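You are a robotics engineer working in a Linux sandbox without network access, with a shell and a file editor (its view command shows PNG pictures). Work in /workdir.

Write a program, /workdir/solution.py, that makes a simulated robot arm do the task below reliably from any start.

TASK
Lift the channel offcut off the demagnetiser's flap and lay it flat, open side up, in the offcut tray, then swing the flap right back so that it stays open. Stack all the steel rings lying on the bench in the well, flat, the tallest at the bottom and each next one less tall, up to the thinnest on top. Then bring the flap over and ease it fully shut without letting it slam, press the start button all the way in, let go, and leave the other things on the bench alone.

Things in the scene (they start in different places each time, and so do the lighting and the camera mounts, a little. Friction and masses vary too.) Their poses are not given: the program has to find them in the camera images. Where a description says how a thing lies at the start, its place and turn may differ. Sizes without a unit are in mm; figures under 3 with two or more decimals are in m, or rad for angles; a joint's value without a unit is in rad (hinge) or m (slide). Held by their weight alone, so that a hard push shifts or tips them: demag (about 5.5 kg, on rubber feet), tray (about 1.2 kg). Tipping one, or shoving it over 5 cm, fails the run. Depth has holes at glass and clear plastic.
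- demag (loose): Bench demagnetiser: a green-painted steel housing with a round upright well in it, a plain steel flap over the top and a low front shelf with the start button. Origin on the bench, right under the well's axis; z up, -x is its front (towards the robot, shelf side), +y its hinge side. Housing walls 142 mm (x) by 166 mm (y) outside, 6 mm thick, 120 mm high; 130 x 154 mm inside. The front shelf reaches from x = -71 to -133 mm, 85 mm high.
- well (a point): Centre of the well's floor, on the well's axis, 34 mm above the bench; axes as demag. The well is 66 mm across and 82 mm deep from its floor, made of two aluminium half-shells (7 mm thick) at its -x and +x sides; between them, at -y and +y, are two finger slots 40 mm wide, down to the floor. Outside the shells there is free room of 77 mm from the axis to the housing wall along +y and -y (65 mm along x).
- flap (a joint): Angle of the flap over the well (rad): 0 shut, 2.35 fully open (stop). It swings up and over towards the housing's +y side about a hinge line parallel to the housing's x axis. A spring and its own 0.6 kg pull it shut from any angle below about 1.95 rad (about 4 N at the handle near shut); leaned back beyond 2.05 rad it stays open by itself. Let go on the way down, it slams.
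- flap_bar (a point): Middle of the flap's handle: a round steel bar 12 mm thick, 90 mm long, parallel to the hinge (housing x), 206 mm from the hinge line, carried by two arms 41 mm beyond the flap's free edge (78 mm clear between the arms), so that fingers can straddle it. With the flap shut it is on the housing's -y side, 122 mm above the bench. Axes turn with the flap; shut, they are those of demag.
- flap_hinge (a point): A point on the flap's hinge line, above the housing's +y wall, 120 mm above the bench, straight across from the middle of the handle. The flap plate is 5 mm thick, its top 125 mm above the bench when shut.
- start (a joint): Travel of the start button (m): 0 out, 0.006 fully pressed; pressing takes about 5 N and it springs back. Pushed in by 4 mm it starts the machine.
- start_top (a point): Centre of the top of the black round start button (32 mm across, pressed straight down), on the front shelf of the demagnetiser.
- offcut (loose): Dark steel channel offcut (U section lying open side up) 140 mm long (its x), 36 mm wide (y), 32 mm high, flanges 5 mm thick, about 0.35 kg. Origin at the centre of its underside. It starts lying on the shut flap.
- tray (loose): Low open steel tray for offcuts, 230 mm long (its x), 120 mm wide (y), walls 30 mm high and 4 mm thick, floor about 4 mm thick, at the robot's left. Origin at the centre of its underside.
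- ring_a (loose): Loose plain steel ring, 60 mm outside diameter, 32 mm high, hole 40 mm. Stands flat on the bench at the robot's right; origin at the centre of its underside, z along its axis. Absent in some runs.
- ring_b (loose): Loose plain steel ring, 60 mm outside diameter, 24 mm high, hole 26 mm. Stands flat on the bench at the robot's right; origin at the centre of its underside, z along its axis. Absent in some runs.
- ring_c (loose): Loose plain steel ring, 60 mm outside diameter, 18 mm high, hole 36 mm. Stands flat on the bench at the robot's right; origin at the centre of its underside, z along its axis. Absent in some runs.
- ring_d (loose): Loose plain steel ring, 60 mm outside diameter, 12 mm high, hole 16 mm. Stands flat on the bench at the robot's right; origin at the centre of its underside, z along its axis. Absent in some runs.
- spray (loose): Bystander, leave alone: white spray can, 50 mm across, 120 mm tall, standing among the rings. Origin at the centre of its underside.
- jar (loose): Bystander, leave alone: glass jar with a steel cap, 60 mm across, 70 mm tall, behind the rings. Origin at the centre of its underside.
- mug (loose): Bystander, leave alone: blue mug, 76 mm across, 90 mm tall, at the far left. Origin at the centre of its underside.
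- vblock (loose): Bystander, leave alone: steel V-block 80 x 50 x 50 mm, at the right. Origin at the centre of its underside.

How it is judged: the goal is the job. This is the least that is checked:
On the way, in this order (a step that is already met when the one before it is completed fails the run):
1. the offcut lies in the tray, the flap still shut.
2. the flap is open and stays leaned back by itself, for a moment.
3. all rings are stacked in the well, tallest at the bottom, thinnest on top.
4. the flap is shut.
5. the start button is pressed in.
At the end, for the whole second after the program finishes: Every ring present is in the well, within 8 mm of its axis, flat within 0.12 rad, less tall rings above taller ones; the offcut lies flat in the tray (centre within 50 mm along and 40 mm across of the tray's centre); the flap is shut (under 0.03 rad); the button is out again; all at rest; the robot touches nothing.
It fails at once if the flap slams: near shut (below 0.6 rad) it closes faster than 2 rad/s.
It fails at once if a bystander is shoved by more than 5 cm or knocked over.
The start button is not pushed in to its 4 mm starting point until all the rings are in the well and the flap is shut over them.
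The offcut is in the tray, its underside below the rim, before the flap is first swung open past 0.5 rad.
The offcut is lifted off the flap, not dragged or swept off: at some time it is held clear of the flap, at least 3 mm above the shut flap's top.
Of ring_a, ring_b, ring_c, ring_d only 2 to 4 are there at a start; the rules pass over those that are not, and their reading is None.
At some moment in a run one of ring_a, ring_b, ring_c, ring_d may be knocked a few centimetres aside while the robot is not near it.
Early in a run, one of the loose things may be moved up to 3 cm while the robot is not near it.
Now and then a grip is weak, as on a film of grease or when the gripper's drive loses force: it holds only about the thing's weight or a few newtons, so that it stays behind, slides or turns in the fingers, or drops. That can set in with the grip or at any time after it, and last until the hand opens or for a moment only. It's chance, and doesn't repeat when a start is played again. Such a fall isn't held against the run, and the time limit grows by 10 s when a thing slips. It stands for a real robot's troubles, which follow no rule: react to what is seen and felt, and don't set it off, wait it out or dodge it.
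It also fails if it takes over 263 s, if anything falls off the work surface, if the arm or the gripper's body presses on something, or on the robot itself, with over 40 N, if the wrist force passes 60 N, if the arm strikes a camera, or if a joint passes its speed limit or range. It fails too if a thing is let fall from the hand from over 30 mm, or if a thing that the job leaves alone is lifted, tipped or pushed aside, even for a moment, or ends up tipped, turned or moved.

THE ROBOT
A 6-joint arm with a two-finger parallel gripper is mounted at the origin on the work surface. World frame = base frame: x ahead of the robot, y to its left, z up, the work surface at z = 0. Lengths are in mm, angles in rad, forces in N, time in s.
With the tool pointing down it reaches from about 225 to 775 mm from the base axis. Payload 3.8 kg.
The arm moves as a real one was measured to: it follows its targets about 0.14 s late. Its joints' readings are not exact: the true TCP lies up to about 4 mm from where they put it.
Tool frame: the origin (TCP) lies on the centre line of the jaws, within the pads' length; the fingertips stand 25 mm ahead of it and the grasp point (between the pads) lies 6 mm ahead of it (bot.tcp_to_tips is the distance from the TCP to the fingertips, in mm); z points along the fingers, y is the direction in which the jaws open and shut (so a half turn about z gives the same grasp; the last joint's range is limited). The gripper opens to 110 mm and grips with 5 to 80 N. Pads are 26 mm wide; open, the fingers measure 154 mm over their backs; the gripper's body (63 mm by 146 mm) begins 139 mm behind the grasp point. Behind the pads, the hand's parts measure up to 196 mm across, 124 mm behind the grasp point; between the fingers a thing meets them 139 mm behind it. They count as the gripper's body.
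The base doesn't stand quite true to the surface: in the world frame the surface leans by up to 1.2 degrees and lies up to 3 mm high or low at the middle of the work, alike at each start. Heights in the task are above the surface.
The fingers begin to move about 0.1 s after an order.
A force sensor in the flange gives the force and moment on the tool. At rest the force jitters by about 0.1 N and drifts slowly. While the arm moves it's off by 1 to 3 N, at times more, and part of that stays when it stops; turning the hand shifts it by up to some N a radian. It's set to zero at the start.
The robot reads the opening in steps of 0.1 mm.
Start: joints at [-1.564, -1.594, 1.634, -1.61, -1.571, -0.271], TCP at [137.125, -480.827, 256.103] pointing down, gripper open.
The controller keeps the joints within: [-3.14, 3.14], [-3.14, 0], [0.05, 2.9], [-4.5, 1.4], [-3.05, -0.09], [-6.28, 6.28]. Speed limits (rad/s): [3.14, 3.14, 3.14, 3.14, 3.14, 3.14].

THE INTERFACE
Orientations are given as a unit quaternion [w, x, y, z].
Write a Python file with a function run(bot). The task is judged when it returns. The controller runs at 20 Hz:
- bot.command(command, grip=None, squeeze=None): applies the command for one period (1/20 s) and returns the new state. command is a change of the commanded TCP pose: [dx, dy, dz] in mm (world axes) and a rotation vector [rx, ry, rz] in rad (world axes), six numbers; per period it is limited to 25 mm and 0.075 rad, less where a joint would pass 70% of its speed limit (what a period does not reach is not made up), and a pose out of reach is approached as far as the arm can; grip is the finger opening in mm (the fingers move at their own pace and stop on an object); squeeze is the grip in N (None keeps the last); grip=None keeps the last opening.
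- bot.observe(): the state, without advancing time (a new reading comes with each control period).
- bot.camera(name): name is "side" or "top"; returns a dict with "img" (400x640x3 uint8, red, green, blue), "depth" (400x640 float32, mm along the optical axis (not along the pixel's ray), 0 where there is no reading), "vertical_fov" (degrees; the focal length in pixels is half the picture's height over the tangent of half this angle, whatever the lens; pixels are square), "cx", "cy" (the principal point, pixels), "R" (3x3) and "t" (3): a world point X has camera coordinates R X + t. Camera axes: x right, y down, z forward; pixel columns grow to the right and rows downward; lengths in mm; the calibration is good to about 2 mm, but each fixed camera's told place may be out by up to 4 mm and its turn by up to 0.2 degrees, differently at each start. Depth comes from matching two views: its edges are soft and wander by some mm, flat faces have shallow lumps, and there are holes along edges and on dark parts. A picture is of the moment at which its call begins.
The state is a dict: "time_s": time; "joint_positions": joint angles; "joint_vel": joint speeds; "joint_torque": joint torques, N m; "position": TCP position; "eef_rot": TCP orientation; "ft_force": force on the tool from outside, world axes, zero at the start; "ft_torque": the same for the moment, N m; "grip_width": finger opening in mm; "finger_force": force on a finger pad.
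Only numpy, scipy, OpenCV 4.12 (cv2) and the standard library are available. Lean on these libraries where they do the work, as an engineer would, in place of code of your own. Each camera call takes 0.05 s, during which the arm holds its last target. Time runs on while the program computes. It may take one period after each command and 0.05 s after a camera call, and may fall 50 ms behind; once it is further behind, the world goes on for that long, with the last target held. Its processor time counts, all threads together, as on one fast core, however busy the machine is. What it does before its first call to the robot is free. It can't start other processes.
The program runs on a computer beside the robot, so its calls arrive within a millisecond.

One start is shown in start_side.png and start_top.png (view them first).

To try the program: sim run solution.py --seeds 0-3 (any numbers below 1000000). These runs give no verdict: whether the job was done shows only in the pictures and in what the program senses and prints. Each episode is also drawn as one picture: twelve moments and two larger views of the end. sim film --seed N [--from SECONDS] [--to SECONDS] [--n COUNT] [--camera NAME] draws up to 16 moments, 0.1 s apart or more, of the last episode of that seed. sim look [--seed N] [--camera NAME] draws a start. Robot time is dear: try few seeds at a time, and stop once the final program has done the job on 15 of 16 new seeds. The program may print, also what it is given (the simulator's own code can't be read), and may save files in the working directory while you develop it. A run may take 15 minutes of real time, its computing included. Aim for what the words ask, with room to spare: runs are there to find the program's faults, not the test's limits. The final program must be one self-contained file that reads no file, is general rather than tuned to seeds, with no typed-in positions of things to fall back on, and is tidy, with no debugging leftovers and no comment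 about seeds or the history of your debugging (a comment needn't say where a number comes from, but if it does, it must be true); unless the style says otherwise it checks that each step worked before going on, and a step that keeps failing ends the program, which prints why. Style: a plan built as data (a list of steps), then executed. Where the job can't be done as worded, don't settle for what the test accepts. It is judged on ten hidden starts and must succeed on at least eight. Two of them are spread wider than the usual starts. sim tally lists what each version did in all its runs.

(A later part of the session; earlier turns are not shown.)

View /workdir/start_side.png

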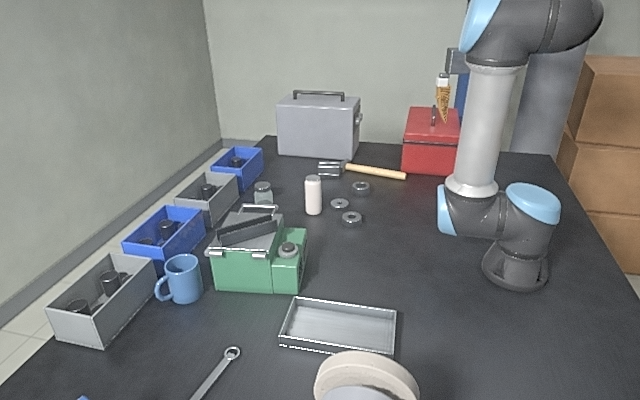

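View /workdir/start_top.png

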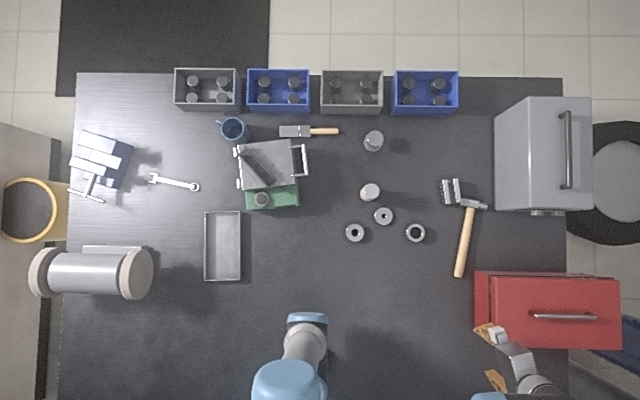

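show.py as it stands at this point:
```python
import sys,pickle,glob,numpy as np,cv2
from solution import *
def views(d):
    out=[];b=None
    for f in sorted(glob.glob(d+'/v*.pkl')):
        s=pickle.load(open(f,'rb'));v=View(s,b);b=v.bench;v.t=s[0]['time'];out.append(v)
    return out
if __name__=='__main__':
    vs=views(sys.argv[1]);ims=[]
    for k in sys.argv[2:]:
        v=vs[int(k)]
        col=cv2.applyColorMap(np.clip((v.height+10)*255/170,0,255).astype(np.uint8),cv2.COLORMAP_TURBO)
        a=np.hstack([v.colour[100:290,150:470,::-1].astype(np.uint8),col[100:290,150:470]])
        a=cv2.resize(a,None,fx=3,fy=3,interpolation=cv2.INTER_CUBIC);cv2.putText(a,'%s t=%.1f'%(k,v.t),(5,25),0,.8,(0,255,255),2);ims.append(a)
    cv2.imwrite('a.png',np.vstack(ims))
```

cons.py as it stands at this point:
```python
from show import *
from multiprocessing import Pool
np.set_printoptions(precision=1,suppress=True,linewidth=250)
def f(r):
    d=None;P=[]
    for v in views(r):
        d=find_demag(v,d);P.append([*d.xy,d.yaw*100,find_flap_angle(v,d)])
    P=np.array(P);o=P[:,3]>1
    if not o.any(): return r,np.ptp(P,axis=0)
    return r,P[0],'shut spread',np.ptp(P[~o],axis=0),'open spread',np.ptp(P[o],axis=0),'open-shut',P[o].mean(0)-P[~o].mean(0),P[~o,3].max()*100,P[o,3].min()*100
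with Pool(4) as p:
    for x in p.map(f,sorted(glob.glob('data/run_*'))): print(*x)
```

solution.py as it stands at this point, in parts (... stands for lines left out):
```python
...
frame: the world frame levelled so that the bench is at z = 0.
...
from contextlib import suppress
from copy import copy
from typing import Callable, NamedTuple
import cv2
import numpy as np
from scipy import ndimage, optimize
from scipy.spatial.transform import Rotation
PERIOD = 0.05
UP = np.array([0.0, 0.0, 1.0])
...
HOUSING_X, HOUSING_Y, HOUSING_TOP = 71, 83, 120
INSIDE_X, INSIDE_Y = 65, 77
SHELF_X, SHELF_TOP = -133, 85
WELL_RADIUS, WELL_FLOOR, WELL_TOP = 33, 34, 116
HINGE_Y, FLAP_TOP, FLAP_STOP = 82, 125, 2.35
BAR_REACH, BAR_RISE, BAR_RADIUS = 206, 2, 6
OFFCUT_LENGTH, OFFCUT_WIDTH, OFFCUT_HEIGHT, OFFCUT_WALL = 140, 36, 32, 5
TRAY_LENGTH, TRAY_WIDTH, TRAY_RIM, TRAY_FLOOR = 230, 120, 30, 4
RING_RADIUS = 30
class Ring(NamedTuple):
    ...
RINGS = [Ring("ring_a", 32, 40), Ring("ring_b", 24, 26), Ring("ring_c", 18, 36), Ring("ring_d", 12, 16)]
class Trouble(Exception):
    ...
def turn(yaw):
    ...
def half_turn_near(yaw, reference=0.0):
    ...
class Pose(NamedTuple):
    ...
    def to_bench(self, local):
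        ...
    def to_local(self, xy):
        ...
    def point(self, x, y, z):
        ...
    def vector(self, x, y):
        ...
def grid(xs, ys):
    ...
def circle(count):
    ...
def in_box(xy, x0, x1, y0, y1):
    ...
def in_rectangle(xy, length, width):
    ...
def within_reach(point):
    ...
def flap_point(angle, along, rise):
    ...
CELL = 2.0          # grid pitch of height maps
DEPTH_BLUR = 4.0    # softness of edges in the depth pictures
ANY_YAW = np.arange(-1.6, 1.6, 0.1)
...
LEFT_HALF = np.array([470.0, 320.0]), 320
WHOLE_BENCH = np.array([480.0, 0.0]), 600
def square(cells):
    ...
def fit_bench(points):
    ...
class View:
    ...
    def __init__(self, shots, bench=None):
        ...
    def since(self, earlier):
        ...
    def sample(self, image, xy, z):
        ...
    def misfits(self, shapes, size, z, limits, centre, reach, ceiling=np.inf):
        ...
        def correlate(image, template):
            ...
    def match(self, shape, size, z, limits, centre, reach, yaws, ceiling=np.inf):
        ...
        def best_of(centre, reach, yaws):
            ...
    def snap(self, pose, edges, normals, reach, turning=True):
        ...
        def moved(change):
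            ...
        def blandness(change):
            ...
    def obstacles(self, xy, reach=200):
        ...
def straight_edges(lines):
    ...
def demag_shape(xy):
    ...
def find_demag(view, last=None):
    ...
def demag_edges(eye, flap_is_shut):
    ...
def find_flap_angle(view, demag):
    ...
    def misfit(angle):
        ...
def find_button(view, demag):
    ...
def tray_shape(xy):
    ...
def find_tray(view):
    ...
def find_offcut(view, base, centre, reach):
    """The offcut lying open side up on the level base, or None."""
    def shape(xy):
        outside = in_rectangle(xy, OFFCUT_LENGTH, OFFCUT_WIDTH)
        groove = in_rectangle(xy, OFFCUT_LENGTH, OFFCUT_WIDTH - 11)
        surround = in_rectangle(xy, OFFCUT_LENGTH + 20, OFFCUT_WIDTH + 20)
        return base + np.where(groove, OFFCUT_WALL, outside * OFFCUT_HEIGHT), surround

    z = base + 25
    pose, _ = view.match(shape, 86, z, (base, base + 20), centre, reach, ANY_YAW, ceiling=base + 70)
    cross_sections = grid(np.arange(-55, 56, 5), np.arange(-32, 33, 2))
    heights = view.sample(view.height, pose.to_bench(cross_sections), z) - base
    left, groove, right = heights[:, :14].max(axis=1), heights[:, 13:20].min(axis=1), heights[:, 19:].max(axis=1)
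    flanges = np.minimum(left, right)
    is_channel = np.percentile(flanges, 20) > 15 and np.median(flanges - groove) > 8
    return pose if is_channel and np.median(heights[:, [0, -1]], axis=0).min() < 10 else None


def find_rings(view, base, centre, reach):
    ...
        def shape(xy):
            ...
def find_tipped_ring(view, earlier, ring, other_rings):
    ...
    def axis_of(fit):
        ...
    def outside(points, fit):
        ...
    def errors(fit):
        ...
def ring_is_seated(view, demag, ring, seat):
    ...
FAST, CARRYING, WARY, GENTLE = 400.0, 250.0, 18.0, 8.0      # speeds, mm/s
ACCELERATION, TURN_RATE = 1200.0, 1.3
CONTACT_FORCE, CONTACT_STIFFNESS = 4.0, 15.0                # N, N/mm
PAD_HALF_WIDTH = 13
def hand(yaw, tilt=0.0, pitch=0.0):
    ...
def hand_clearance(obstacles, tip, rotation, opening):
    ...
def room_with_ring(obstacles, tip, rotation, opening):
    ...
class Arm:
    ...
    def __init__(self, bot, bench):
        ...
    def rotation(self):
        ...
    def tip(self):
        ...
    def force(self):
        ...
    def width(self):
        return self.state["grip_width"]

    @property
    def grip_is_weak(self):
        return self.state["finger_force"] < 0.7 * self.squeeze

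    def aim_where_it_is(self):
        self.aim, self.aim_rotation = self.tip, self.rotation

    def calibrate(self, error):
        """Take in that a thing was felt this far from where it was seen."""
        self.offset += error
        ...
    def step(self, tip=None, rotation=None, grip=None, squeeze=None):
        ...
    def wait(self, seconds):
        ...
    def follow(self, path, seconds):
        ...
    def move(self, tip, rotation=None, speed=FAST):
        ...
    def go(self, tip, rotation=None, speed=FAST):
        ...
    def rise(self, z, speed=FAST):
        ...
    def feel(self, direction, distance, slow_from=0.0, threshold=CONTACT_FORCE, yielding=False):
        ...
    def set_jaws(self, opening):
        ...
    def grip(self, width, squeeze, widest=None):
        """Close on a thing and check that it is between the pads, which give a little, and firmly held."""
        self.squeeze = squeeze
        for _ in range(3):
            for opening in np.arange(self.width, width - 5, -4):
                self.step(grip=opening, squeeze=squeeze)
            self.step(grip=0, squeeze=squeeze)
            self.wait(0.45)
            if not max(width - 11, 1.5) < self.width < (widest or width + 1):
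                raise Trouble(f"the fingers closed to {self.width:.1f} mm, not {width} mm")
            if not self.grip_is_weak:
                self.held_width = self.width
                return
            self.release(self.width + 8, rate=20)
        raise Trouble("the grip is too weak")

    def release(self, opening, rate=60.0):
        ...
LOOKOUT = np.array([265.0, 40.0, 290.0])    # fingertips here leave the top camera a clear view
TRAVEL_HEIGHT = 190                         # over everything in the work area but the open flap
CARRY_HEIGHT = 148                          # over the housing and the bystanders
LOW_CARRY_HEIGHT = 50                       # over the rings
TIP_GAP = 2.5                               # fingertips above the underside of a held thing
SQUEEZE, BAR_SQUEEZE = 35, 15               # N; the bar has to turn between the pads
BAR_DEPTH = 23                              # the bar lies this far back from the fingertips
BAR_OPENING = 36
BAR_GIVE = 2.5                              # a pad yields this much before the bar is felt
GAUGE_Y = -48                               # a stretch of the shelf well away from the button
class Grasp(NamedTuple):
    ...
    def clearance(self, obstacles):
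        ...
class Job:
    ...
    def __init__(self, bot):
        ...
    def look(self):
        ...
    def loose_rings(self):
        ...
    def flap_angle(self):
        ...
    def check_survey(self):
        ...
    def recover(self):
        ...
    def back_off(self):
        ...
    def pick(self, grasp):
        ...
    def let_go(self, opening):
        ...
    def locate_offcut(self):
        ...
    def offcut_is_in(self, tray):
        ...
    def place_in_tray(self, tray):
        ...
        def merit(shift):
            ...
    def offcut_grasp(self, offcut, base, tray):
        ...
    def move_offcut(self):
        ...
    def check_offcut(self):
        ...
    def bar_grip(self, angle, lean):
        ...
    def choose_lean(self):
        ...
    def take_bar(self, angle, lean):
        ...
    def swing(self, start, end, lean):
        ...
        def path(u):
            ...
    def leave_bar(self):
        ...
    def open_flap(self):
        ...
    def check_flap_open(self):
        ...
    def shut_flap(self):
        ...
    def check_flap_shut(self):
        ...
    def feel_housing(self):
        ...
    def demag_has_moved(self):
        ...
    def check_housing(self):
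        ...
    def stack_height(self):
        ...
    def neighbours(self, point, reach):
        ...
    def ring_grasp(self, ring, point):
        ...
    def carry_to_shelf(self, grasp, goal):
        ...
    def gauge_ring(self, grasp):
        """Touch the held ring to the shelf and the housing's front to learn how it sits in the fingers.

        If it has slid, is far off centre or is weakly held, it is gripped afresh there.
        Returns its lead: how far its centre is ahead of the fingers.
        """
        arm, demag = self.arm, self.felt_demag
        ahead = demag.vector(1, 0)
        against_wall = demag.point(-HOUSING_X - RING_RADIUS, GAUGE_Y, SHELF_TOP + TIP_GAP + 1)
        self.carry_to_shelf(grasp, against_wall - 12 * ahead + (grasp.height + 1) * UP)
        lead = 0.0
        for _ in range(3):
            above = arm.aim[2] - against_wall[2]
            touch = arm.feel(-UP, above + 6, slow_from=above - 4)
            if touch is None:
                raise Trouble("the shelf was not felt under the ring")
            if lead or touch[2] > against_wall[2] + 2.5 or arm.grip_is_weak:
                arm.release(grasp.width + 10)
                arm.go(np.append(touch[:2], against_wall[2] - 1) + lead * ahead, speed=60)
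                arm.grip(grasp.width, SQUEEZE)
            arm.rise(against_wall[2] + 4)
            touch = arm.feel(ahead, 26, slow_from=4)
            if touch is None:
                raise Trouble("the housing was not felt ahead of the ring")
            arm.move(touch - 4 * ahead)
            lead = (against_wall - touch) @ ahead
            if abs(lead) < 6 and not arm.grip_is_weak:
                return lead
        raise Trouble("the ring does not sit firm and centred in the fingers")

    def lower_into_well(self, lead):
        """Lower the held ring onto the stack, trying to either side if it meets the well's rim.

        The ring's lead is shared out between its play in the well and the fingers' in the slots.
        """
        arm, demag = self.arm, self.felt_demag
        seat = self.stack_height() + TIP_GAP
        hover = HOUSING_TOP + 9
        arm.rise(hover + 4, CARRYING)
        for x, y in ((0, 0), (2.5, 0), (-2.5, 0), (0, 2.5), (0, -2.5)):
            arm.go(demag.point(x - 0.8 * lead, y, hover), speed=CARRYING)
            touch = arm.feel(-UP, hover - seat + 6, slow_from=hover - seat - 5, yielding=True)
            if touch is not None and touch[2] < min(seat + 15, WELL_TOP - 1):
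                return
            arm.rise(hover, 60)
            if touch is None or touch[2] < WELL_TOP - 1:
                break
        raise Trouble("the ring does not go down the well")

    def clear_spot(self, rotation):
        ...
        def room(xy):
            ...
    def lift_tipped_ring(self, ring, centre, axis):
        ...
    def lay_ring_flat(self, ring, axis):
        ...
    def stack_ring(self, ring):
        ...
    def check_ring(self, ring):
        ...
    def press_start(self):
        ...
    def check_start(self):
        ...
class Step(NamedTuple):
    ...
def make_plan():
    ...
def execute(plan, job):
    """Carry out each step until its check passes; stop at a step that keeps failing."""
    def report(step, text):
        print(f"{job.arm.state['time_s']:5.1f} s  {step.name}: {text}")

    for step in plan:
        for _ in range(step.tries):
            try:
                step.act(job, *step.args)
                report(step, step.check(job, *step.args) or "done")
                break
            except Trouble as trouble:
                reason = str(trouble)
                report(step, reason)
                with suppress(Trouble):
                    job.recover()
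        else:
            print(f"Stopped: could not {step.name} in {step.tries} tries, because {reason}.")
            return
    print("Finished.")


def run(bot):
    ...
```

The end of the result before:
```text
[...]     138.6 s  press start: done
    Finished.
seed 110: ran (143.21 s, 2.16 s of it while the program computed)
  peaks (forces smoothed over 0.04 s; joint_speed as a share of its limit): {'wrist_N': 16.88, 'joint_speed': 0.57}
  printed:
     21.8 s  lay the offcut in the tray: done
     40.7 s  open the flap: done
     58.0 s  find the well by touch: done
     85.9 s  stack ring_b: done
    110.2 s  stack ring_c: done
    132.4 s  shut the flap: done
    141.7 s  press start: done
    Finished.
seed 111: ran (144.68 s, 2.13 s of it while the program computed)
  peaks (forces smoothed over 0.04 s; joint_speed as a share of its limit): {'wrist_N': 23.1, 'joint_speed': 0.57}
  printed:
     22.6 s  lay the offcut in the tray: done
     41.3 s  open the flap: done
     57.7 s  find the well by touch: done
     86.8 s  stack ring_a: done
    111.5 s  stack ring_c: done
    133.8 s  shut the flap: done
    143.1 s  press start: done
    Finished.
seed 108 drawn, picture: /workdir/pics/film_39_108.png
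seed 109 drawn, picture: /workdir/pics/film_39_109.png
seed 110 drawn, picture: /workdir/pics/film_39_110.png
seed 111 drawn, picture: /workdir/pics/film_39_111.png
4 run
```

```bash
cd /workdir; sim run solution.py --seeds 112-115 | grep -v 'survey\|not there'; python3 - <<'E'
import cv2,glob,numpy as np
ims=[]
for s in range(100,116):
    i=cv2.imread(glob.glob(f'pics/film_*_{s}.png')[0])[770:1030,60:520]
    ims.append(cv2.putText(i.copy(),str(s),(5,250),0,.8,(0,255,255),2))
cv2.imwrite('a.png',np.vstack([np.hstack(ims[k:k+4]) for k in range(0,16,4)]))
E
sim tally
```

View /workdir/a.png

```text
seed 112: ran (187.16 s, 2.41 s of it while the program computed)
  peaks (forces smoothed over 0.04 s; joint_speed as a share of its limit): {'wrist_N': 15.31, 'joint_speed': 0.56}
  printed:
     22.2 s  lay the offcut in the tray: done
     41.8 s  open the flap: done
     58.2 s  find the well by touch: done
     85.5 s  stack ring_a: done
    111.5 s  stack ring_b: done
    134.7 s  stack ring_c: done
    155.1 s  stack ring_d: done
    176.7 s  shut the flap: done
    185.6 s  press start: done
    Finished.
seed 113: ran (138.45 s, 2.45 s of it while the program computed)
  peaks (forces smoothed over 0.04 s; joint_speed as a share of its limit): {'wrist_N': 18.41, 'joint_speed': 0.56}
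  printed:
     22.1 s  lay the offcut in the tray: done
     41.0 s  open the flap: done
     56.7 s  find the well by touch: done
     83.2 s  stack ring_b: done
    107.2 s  stack ring_c: done
    128.6 s  shut the flap: done
    136.9 s  press start: done
    Finished.
seed 114: ran (150.46 s, 2.26 s of it while the program computed)
  peaks (forces smoothed over 0.04 s; joint_speed as a share of its limit): {'wrist_N': 14.95, 'joint_speed': 0.57}
  printed:
     22.9 s  lay the offcut in the tray: done
     41.5 s  open the flap: done
     58.3 s  find the well by touch: done
     94.1 s  stack ring_a: done
    118.1 s  stack ring_c: done
    140.0 s  shut the flap: done
    148.9 s  press start: done
    Finished.
seed 115: ran (10.47 s, 2.23 s of it while the program computed)
  peaks (forces smoothed over 0.04 s; joint_speed as a share of its limit): {'wrist_N': 0.56, 'joint_speed': 0.57}
  printed:
seed 112 drawn, picture: /workdir/pics/film_43_112.png
seed 113 drawn, picture: /workdir/pics/film_43_113.png
seed 114 drawn, picture: /workdir/pics/film_43_114.png
seed 115 drawn, picture: /workdir/pics/film_43_115.png
4 run
version 1, probe.py: 6 runs, on seeds 0-5; peak wrist force 0 N, highest fall 0 mm, largest shift of a thing to be left alone 0 mm
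version 2, probe2.py: 1 runs, on seeds 0; peak wrist force 26 N, highest fall 0 mm, largest shift of a thing to be left alone 0 mm
version 3, dev.py: 1 runs, on seeds 0; peak wrist force 8 N, highest fall 0 mm, largest shift of a thing to be left alone 0 mm
version 4, dev.py: 1 runs, on seeds 0; peak wrist force 14 N, highest fall 0 mm, largest shift of a thing to be left alone 0 mm
version 5, dev.py: 4 runs, on seeds 1-4; peak wrist force 18 N, highest fall 0 mm, largest shift of a thing to be left alone 0 mm
version 6, inj.py: 2 runs, on seeds 0,2; peak wrist force 19 N, highest fall 124 mm, largest shift of a thing to be left alone 0 mm
version 7, inj.py: 1 runs, on seeds 0; peak wrist force 12 N, highest fall 101 mm, largest shift of a thing to be left alone 0 mm
version 8, dev.py: 6 runs, on seeds 5-10; peak wrist force 32 N, highest fall 0 mm, largest shift of a thing to be left alone 0 mm
version 9, inj.py: 3 runs, on seeds 0,5,10; peak wrist force 45 N, highest fall 34 mm, largest shift of a thing to be left alone 0 mm
version 10, inj.py: 2 runs, on seeds 1,10; peak wrist force 16 N, highest fall 19 mm, largest shift of a thing to be left alone 4 mm
version 11, solution.py as it stands: 16 runs, on seeds 100-115; peak wrist force 23 N, highest fall 0 mm, largest shift of a thing to be left alone 0 mm
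```

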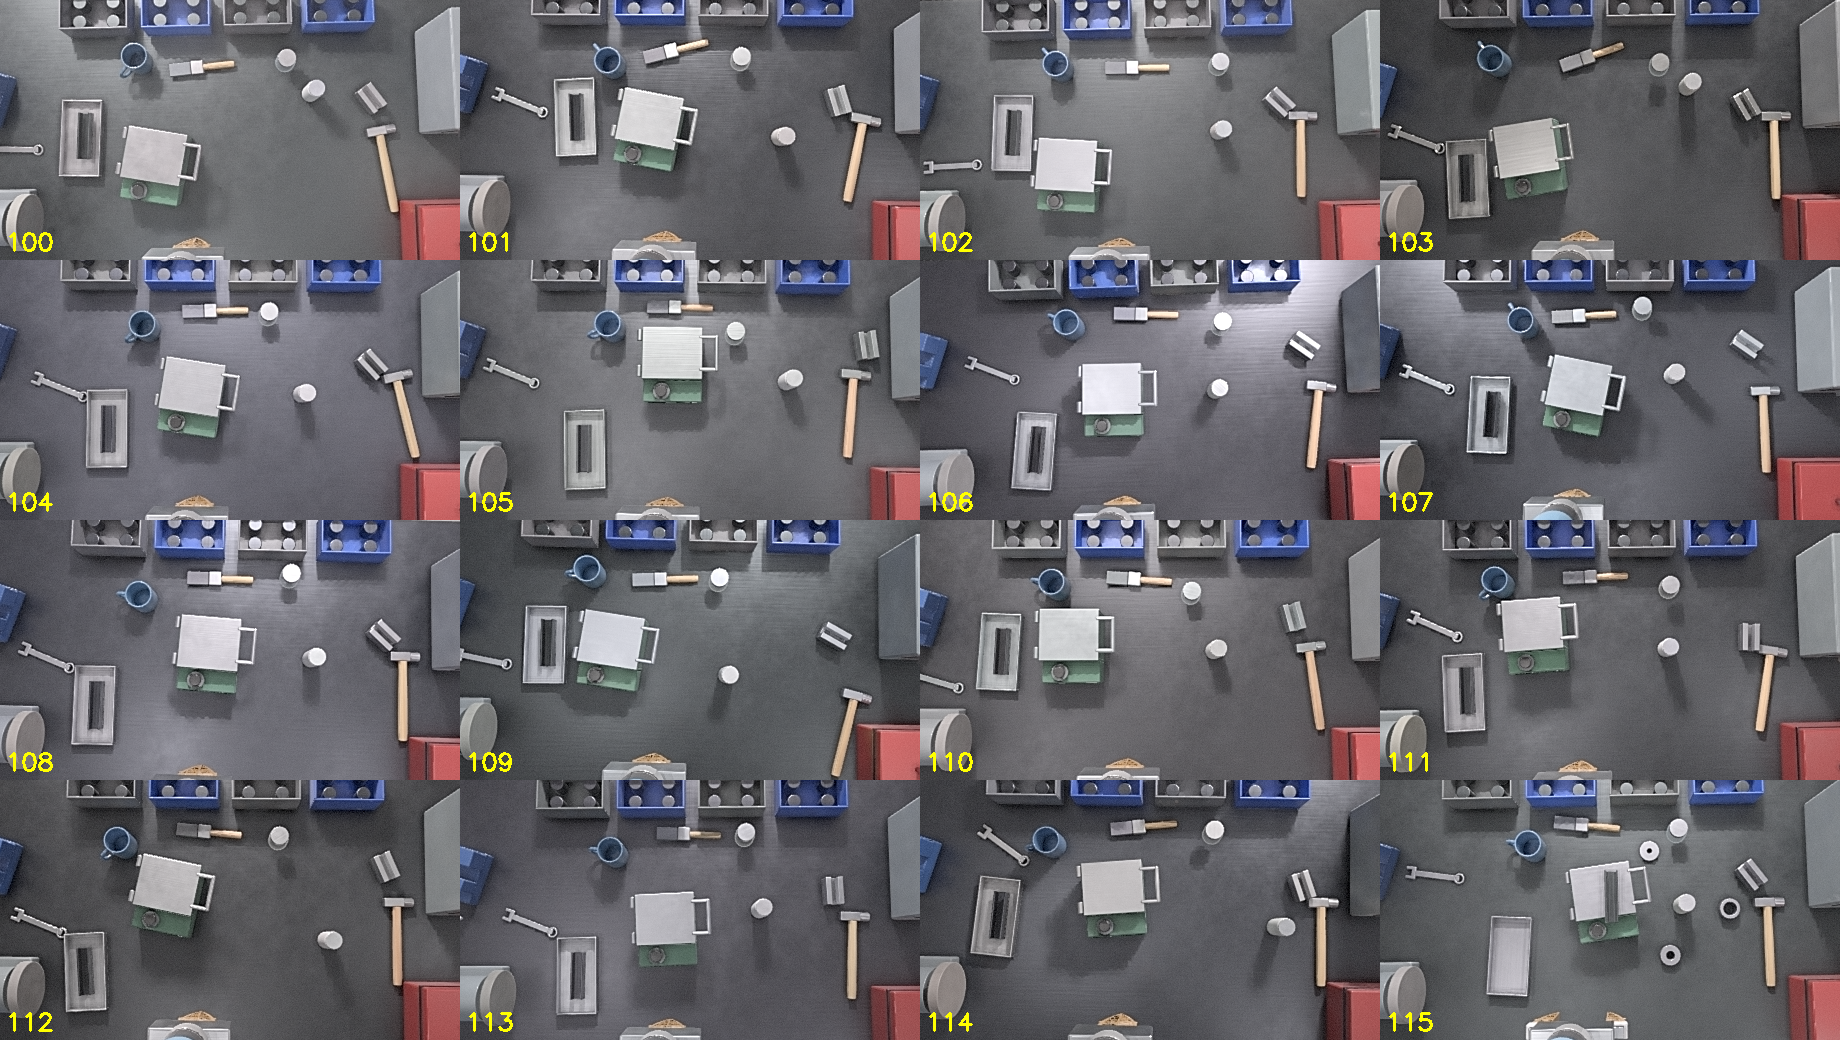

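```bash
cd /workdir; cat solution.py devhook.py > dev.py; sim run dev.py --seeds 115; python3 - <<'E'
from show import *
np.set_printoptions(precision=1,suppress=True,linewidth=250)
for r in ('509801393','152472209'):
    vs=views('data/run_'+r);print(r)
    ref=vs[1]
    # tops of bystanders, tracked in colour
    for name,lo,hi in (('spray',112,128),('jar',62,80),('vblock',35,55),('mug',80,95)):
        d=find_demag(ref)
        m=(ref.height>lo)&(ref.height<hi)&within_reach(ref.points)&(np.linalg.norm(ref.points[...,:2]-d.xy,axis=-1)>150)&(ref.points[...,0]<790)&(ref.points[...,0]>300)&(abs(ref.points[...,1])<520)
        l,n=ndimage.label(ndimage.binary_opening(m))
        if not n: continue
        k=np.bincount(l[l>0]).argmax();y,x=map(int,ndimage.center_of_mass(l==k))
        g=lambda v:np.ascontiguousarray(v.colour[y-14:y+14,x-14:x+14].mean(2),dtype=np.float64)
        w=cv2.createHanningWindow((28,28),cv2.CV_64F)
        print(' ',name,ref.points[y,x],[(round(v.t),round(3.2*np.hypot(*cv2.phaseCorrelate(g(ref),g(v),w)[0]),1)) for v in vs[2:]])
E
```

```text
seed 115: ran (10.53 s, 2.28 s of it while the program computed)
  peaks (forces smoothed over 0.04 s; joint_speed as a share of its limit): {'wrist_N': 0.57, 'joint_speed': 0.57}
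  printed:
    data/run_779027903
      3.4 s  survey the bench: the offcut is nowhere to be seen lying open side up
      4.7 s  survey the bench: the offcut is nowhere to be seen lying open side up
      6.0 s  survey the bench: the offcut is nowhere to be seen lying open side up
      7.4 s  survey the bench: the offcut is nowhere to be seen lying open side up
    Stopped: could not survey the bench in 4 tries, because the offcut is nowhere to be seen lying open side up.
seed 115 drawn, picture: /workdir/pics/film_44_115.png
1 run
509801393
  spray [ 541.4 -261.3  121. ] [(15, np.float64(0.4)), (35, np.float64(0.1)), (55, np.float64(0.4)), (73, np.float64(0.3)), (104, np.float64(0.2)), (123, np.float64(0.2)), (147, np.float64(0.1)), (169, np.float64(0.2)), (191, np.float64(0.1)), (200, np.float64(0.2))]
  jar [ 719.8 -178.9   69.5] [(15, np.float64(0.3)), (35, np.float64(0.3)), (55, np.float64(0.3)), (73, np.float64(0.2)), (104, np.float64(0.1)), (123, np.float64(0.1)), (147, np.float64(0.1)), (169, np.float64(0.5)), (191, np.float64(0.4)), (200, np.float64(0.3))]
  vblock [ 658.4 -440.    48.6] [(15, np.float64(0.0)), (35, np.float64(0.2)), (55, np.float64(0.2)), (73, np.float64(0.2)), (104, np.float64(0.1)), (123, np.float64(0.2)), (147, np.float64(0.2)), (169, np.float64(0.1)), (191, np.float64(0.3)), (200, np.float64(0.0))]
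  mug [336.1 517.1  89. ] [(15, np.float64(0.9)), (35, np.float64(0.4)), (55, np.float64(0.8)), (73, np.float64(0.4)), (104, np.float64(0.8)), (123, np.float64(0.5)), (147, np.float64(0.8)), (169, np.float64(0.7)), (191, np.float64(0.5)), (200, np.float64(0.6))]
152472209
  spray [ 498.7 -240.9  118.7] [(15, np.float64(0.1)), (34, np.float64(0.2)), (53, np.float64(0.2)), (69, np.float64(0.1)), (97, np.float64(0.3)), (116, np.float64(0.5)), (140, np.float64(0.4)), (163, np.float64(0.4)), (185, np.float64(0.4)), (194, np.float64(0.3))]
  jar [ 731.4 -178.4   69.7] [(15, np.float64(0.3)), (34, np.float64(0.2)), (53, np.float64(0.2)), (69, np.float64(0.1)), (97, np.float64(0.1)), (116, np.float64(0.1)), (140, np.float64(0.0)), (163, np.float64(0.1)), (185, np.float64(0.2)), (194, np.float64(0.2))]
  vblock [ 612.3 -455.    48.6] [(15, np.float64(0.4)), (34, np.float64(0.2)), (53, np.float64(0.3)), (69, np.float64(0.5)), (97, np.float64(0.3)), (116, np.float64(0.2)), (140, np.float64(0.3)), (163, np.float64(0.2)), (185, np.float64(0.2)), (194, np.float64(0.3))]
  mug [313.4 517.8  89.9] [(15, np.float64(0.2)), (34, np.float64(0.1)), (53, np.float64(0.9)), (69, np.float64(0.6)), (97, np.float64(0.3)), (116, np.float64(0.4)), (140, np.float64(0.4)), (163, np.float64(1.4)), (185, np.float64(0.2)), (194, np.float64(0.2))]
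```

```bash
cd /workdir; python3 - <<'E'
from show import *
np.set_printoptions(precision=1,suppress=True,linewidth=250)
for r in ('509801393','152472209'):
    vs=views('data/run_'+r);ref=vs[1];d=find_demag(ref);print(r,d)
    P=ref.points[ndimage.binary_erosion(ref.height>38)&(ref.height<280)&within_reach(ref.points)]
    P=P[~in_box(d.to_local(P[:,:2]),-150,90,-145,110)&(P[:,0]>250)]
    L=[s for c,g,s in pickle.load(open('data/run_'+r+'/log.pkl','rb'))]
    lv,o=ref.bench;out=[]
    for s in L[::2]:
        R=lv.inv()*Rotation.from_quat(s['eef_rot'],scalar_first=True);tip=lv.inv().apply(s['position']-o)+R.apply([0,0,25])
        out.append((s['time_s'],hand_clearance(P,tip,R,s['grip_width']),*tip,s['grip_width']))
    out=np.array(out);l,n=ndimage.label(out[:,1]<40)
    for k in range(1,n+1): q=out[l==k];print('  ',q[q[:,1].argmin()])
    for v in vs[4:9]: print('  ',round(v.t),{k.name:x for k,x in find_rings(v,0,*WHOLE_BENCH).items()})
vs=views('data/run_779027903');v=vs[1];d=find_demag(v)
def shape(xy):
    outside = in_rectangle(xy, 140,36);groove = in_rectangle(xy,140,25)
    return 125 + np.where(groove, 5, outside * 32), in_rectangle(xy,160,56)
p,m=v.match(shape,86,150,(125,145),d.xy,90,ANY_YAW,ceiling=195);print(p,m)
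h=v.sample(v.height,p.to_bench(grid(np.arange(-55,56,10),np.arange(-32,33,2))),150)-125;print(h.round().astype(int))
xy=d.to_bench(grid(np.arange(100,-140,-.4),np.arange(110,-140,-.4)))
cv2.imwrite('a.png',np.hstack([v.sample(v.colour,xy,140).astype(np.uint8)[...,::-1],cv2.applyColorMap(np.clip((v.sample(v.height,xy,140)-110)*5,0,255).astype(np.uint8),cv2.COLORMAP_TURBO)]))
s=pickle.load(open('data/run_779027903/v01.pkl','rb'));print('holes on offcut',(v.sample(np.float32(np.mean([q['depth']==0 for q in s],0)),p.to_bench(grid(np.arange(-55,56,10),np.arange(-32,33,2))),150).mean(0)))
E
```

View /workdir/a.png

```text
509801393 Pose(xy=array([626.3,  93.2]), yaw=np.float64(0.18334794983126934))
   [  2.4  25.5 239.9 -67.8 277.9 110.5]
   [ 34.7  22.8 296.6  94.7 277.7  46. ]
   [ 36.3  39.8 309.6  31.4 277.6  36. ]
   [ 55.7  25.1 300.7  42.  279.5 103.5]
   [ 73.6  15.5 291.4  19.3 278.7  82.1]
   [104.9  32.  316.8  26.9 277.   82. ]
   [145.3  -2.9 312.2 -31.7 237.6  80. ]
   [147.4  13.8 289.3  14.7 269.3  82. ]
   55 {'ring_a': array([ 416.9, -112.1]), 'ring_d': array([595.3, -30. ])}
   73 {'ring_a': array([ 417., -112.]), 'ring_d': array([595.3, -29.9])}
   104 {'ring_d': array([595.3, -30. ])}
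   123 {}
   147 {'ring_d': array([342.5, -64.6])}
152472209 Pose(xy=array([593.8,  85.8]), yaw=np.float64(-0.13736560556820537))
   [ 33.   15.1 295.3 112.4 269.6  46. ]
   [ 53.5  38.3 314.   47.8 275.8 103.8]
   [ 103.    37.7  568.9 -300.8    3.2   82. ]
   [140.8  23.8 286.  -38.5 266.9  82. ]
   53 {'ring_a': array([ 638.2, -114. ]), 'ring_c': array([ 567.8, -299.4])}
   69 {'ring_a': array([ 638.4, -114.2]), 'ring_c': array([ 567.6, -299.5])}
   97 {'ring_c': array([ 567.5, -299.4])}
   116 {}
   140 {'ring_c': array([ 340.2, -269.9])}
Pose(xy=array([552.5, -22.7]), yaw=np.float64(-0.019999999999998682)) 3.0233524
[[-28 -27 -26 -24 -23 -14  -3  14  19  18  10   7   5   5   3   4   6   4   4   5   8  12  17  21  20  16   9   4   1   1   0  -1  -2]
 [ -1  -1  -1  -1   0   2   9  20  22  19  11   8   6   5   6   5   3   5   6   6   8  11  15  21  23  21  14   7   2   1   0  -1  -2]
 [ -2  -1  -1  -1   0   3  10  18  22  20  13   8   5   4   5   5   5   6   6   5   5   8  12  19  23  23  15   8   3   0  -1  -1   1]
 [  0   0   0   0   0   3   9  18  21  20  13   9   6   4   5   5   6   5   5   6   6   8  13  20  22  20  11   4  -1   0  -1  -1   0]
 [ -1  -2  -2  -1   0   1   4   9  14  15  11   8   5   4   4   4   3   4   4   5   6   9  14  20  20  15   6   1  -2  -1  -1  -1   0]
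 [ -3  -2  -2  -1   0   1   4  10  12  12   8   6   5   6   4   4   6   6   6   5   7  12  19  22  19  13   4   1  -1  -2  -1  -1  -1]
 [ -2  -3  -1   0   0   1   5  11  12  11   8   5   4   4   6   5   4   6   7   8  10  13  17  21  19  14   5   1   0  -1  -1  -1  -1]
 [ -2  -2  -2  -2  -2  -1   2   8  12  12   8   5   4   5   5   4   4   4   4   5   7  12  18  22  19  13   6   2   1   0   0   1   1]
 [ -2  -2  -2  -2  -3  -1   3   8  12  12   8   7   5   3   4   5   5   4   4   4   7  12  18  22  22  18   9   3   0   0   0   1   0]
 [ -2  -2  -2  -2  -4  -1   4  11  15  15  10   8   6   5   5   5   5   4   4   4   5   9  15  22  23  21  11   5   1   0   1   2   2]
 [ -1  -2  -1   0   0   2   7  14  22  23  18  12   8   5   6   6   5   5   6   7   8  11  16  23  23  18   9   4   2   2   1   0   1]
 [  0   0   0  -1   0   3   8  15  22  24  21  14  10   8   6   6   7   7   7   7   9  12  17  21  21  17  10   5   1   1   1   1   0]]
holes on offcut [0. 0. 0. 0. 0. 0. 0. 0. 0. 0. 0. 0. 0. 0. 0. 0. 0. 0. 0. 0. 0. 0. 0. 0. 0. 0. 0. 0. 0. 0. 0. 0. 0.]
```

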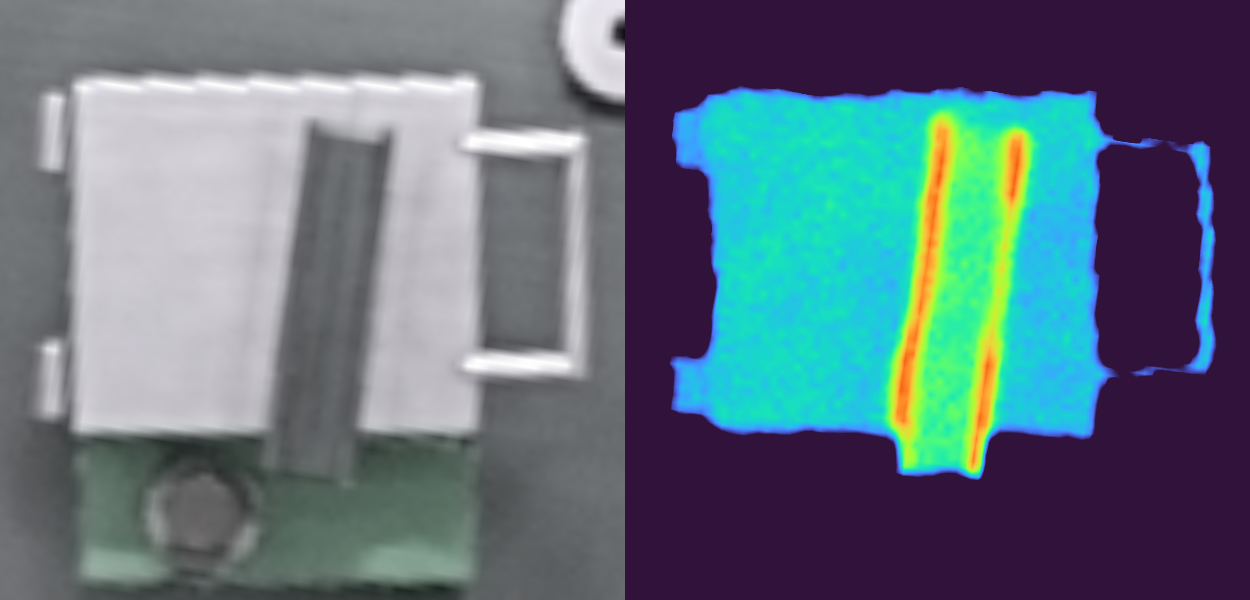

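```bash
cd /workdir; python3 - <<'E'
s=open('solution.py').read()
a='''    flanges = np.minimum(left, right)
    is_channel = np.percentile(flanges, 20) > 15 and np.median(flanges - groove) > 8
'''
b='''    # Seen from straight above, a flange is hardly a pixel wide and reads at a third of its height.
    is_channel = np.percentile(np.minimum(left, right), 20) > 7 and np.median((left + right) / 2 - groove) > 4
'''
assert a in s
open('solution.py','w').write(s.replace(a,b))
E
python3 - <<'E'
from show import *
ims=[]
for r in ('509801393','152472209'):
    vs=views('data/run_'+r);a,b=vs[1].colour,vs[-1].colour
    dd=np.clip(128+3*(b-a*b.mean()/a.mean()),0,255)
    ims.append(cv2.resize(np.hstack([a[60:300,100:500,::-1],dd[60:300,100:500,::-1]]).astype(np.uint8),None,fx=2.4,fy=2.4,interpolation=cv2.INTER_CUBIC))
cv2.imwrite('a.png',np.vstack(ims))
E
cat > chk.py <<'E'
from show import *
from multiprocessing import Pool
def f(r):
    vs=[];b=None
    for fn in sorted(glob.glob(r+'/v*.pkl'))[:3]:
        vs.append(View(pickle.load(open(fn,'rb')),b));b=vs[0].bench
    if len(vs)<3: return r,
    d=find_demag(vs[1]);t=find_tray(vs[1])
    return r,[(round(v.t),bool(find_offcut(v,125,d.xy,90)),bool(find_offcut(v.since(vs[0]),0,t.xy,60)),bool(find_offcut(v.since(vs[0]),0,*LEFT_HALF))) for v in vs[1:]]
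with Pool(4) as p:
    for x in p.map(f,sorted(glob.glob('data/run_*'))): print(*x)
E
OMP_NUM_THREADS=1 python3 chk.py
```

View /workdir/a.png

```text
multiprocessing.pool.RemoteTraceback: 
"""
Traceback (most recent call last):
  File "/workdir/chk.py", line 9, in f
    return r,[(round(v.t),bool(find_offcut(v,125,d.xy,90)),bool(find_offcut(v.since(vs[0]),0,t.xy,60)),bool(find_offcut(v.since(vs[0]),0,*LEFT_HALF))) for v in vs[1:]]
                     ^^^
AttributeError: 'View' object has no attribute 't'
"""

The above exception was the direct cause of the following exception:

Traceback (most recent call last):
  File "/workdir/chk.py", line 11, in <module>
    for x in p.map(f,sorted(glob.glob('data/run_*'))): print(*x)
             ~~~~~^^^^^^^^^^^^^^^^^^^^^^^^^^^^^^^^^^^
AttributeError: 'View' object has no attribute 't'
```

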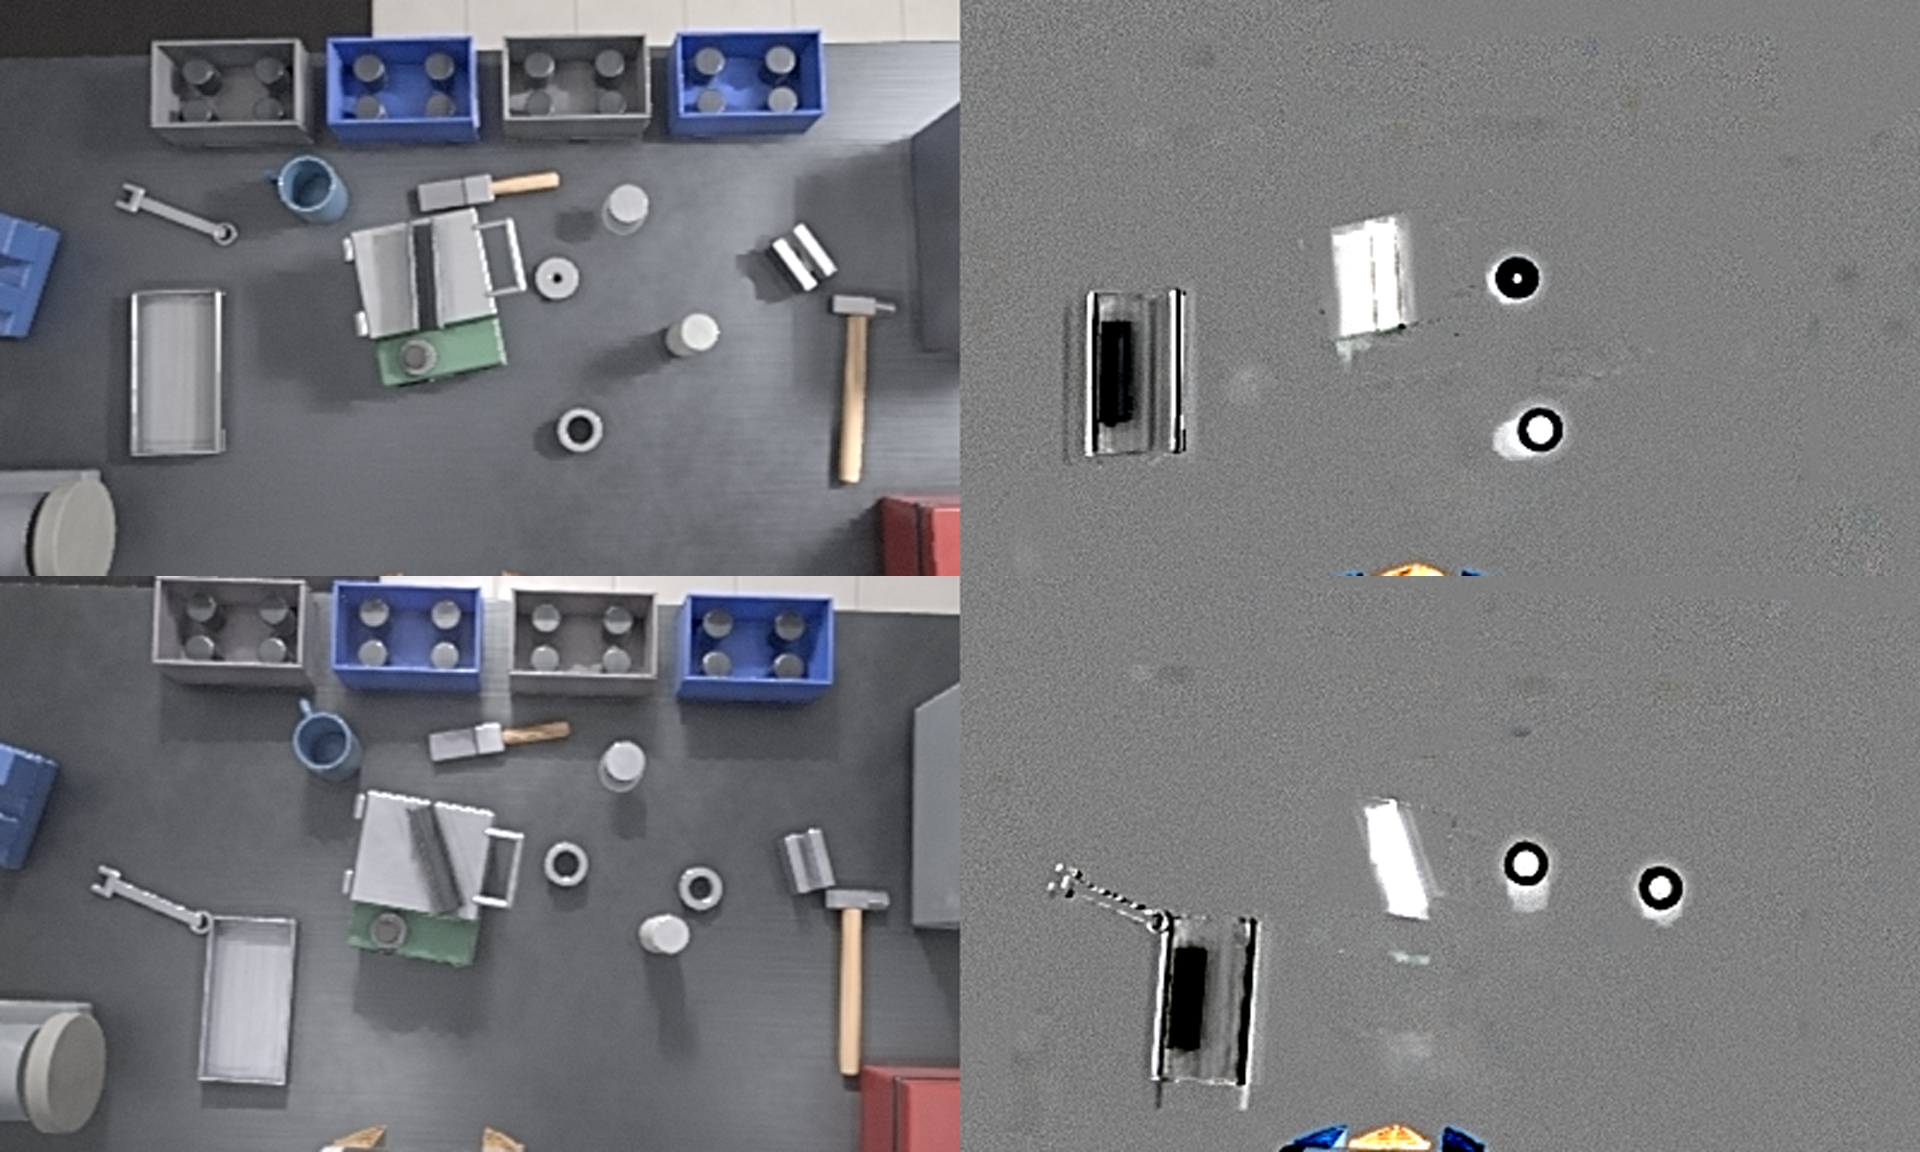

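```bash
cd /workdir; sed -i 's/round(v.t),//' chk.py; OMP_NUM_THREADS=1 python3 chk.py; sim film --seed 114 --from 64 --to 91 --n 16
```

View /workdir/pics/part_3_114.png

```text
data/run_117517456 [(True, False, False), (False, True, True)]
data/run_152472209 [(True, False, False), (True, False, False)]
data/run_240560227 [(True, False, False), (False, True, True)]
data/run_270274521 [(True, False, False), (False, False, True)]
data/run_33470911 [(True, False, False), (False, True, True)]
data/run_400390644 [(True, False, False), (False, True, True)]
data/run_437559458 [(True, False, False), (False, True, True)]
data/run_473168109 [(True, False, False), (False, True, True)]
data/run_509801393 [(True, False, False), (True, False, False)]
data/run_598694293 [(True, False, False), (False, True, True)]
data/run_603574327 [(True, False, False), (False, True, True)]
data/run_60493839 [(True, False, False), (False, True, True)]
data/run_623492985 [(True, False, False), (False, True, True)]
data/run_641282137 [(True, False, False), (False, True, True)]
data/run_768759743 [(True, False, False), (False, True, True)]
data/run_771787501 [(True, False, False), (False, True, True)]
data/run_779027903 [(True, False, False), (True, False, False)]
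data/run_810362489 [(True, False, False), (False, True, True)]
data/run_859691683 [(True, False, False), (False, False, True)]
data/run_91038355 [(True, False, False), (False, True, True)]
data/run_917424673 [(True, False, False), (False, True, True)]
picture: /workdir/pics/part_3_114.png
```

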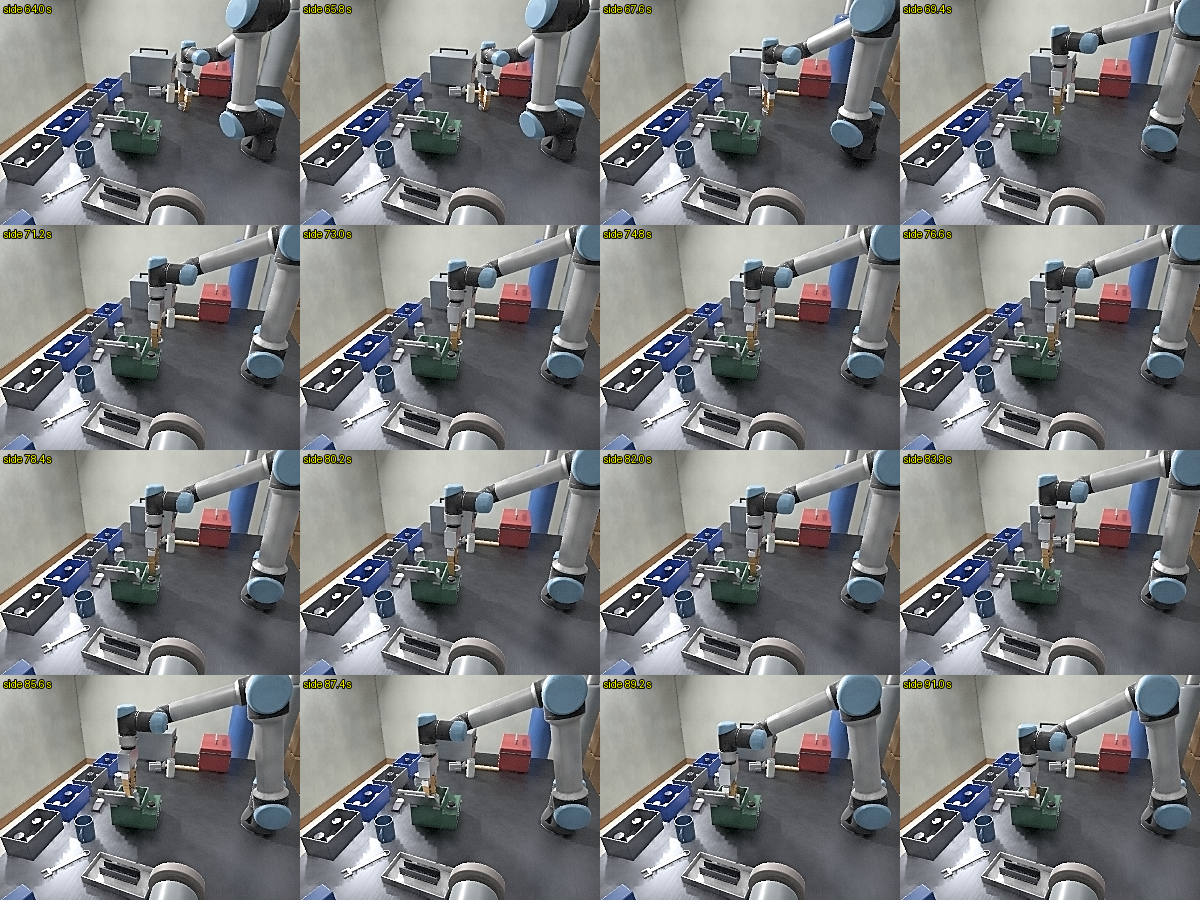

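```bash
cd /workdir; python3 - <<'E'
s=open('solution.py').read()
def rep(a,b):
    global s
    assert s.count(a)==1,a
    s=s.replace(a,b)
rep('''            self.release(self.width + 8, rate=20)
''','''            self.report("the grip feels weak; gripping afresh")
            self.release(self.width + 8, rate=20)
''')
rep('''    def aim_where_it_is(self):''','''    def report(self, text):
        print(f"{self.state['time_s']:5.1f} s  {text}")

    def aim_where_it_is(self):''')
rep('''            if lead or touch[2] > against_wall[2] + 2.5 or arm.grip_is_weak:
''','''            slid = touch[2] > against_wall[2] + 2.5
            if slid or lead or arm.grip_is_weak:
                fault = "has slid" if slid else "is weakly held" if arm.grip_is_weak else "is off centre"
                arm.report(f"the ring {fault}; gripping it afresh on the shelf")
''')
rep('''            arm.rise(hover, 60)
''','''            arm.report("the ring did not come to rest at the stack's height")
            arm.rise(hover, 60)
''')
rep('''    def report(step, text):
        print(f"{job.arm.state['time_s']:5.1f} s  {step.name}: {text}")

''','')
rep('''                report(step, step.check(job, *step.args) or "done")
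''','''                outcome = step.check(job, *step.args) or "done"
                job.arm.report(f"{step.name}: {outcome}")
''')
rep('report(step, reason)','job.arm.report(f"{step.name}: {reason}")')
open('solution.py','w').write(s)
E
F='/: done$/d; /not there$/d; /printed:/d'; sim run solution.py --seeds 115,200-202 | sed "$F"
```

```text
seed 115: ran (160.28 s, 1.93 s of it while the program computed)
  peaks (forces smoothed over 0.04 s; joint_speed as a share of its limit): {'wrist_N': 15.23, 'joint_speed': 0.57}
    Finished.
seed 200: ran (187.81 s, 2.46 s of it while the program computed)
  peaks (forces smoothed over 0.04 s; joint_speed as a share of its limit): {'wrist_N': 24.17, 'joint_speed': 0.57}
    Finished.
seed 201: ran (186.46 s, 2.06 s of it while the program computed)
  peaks (forces smoothed over 0.04 s; joint_speed as a share of its limit): {'wrist_N': 15.28, 'joint_speed': 0.56}
    138.3 s  the grip feels weak; gripping afresh
    Finished.
seed 202: ran (186.36 s, 2.01 s of it while the program computed)
  peaks (forces smoothed over 0.04 s; joint_speed as a share of its limit): {'wrist_N': 17.74, 'joint_speed': 0.57}
    Finished.
seed 115 drawn, picture: /workdir/pics/film_48_115.png
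seed 200 drawn, picture: /workdir/pics/film_48_200.png
seed 201 drawn, picture: /workdir/pics/film_48_201.png
seed 202 drawn, picture: /workdir/pics/film_48_202.png
4 run
```

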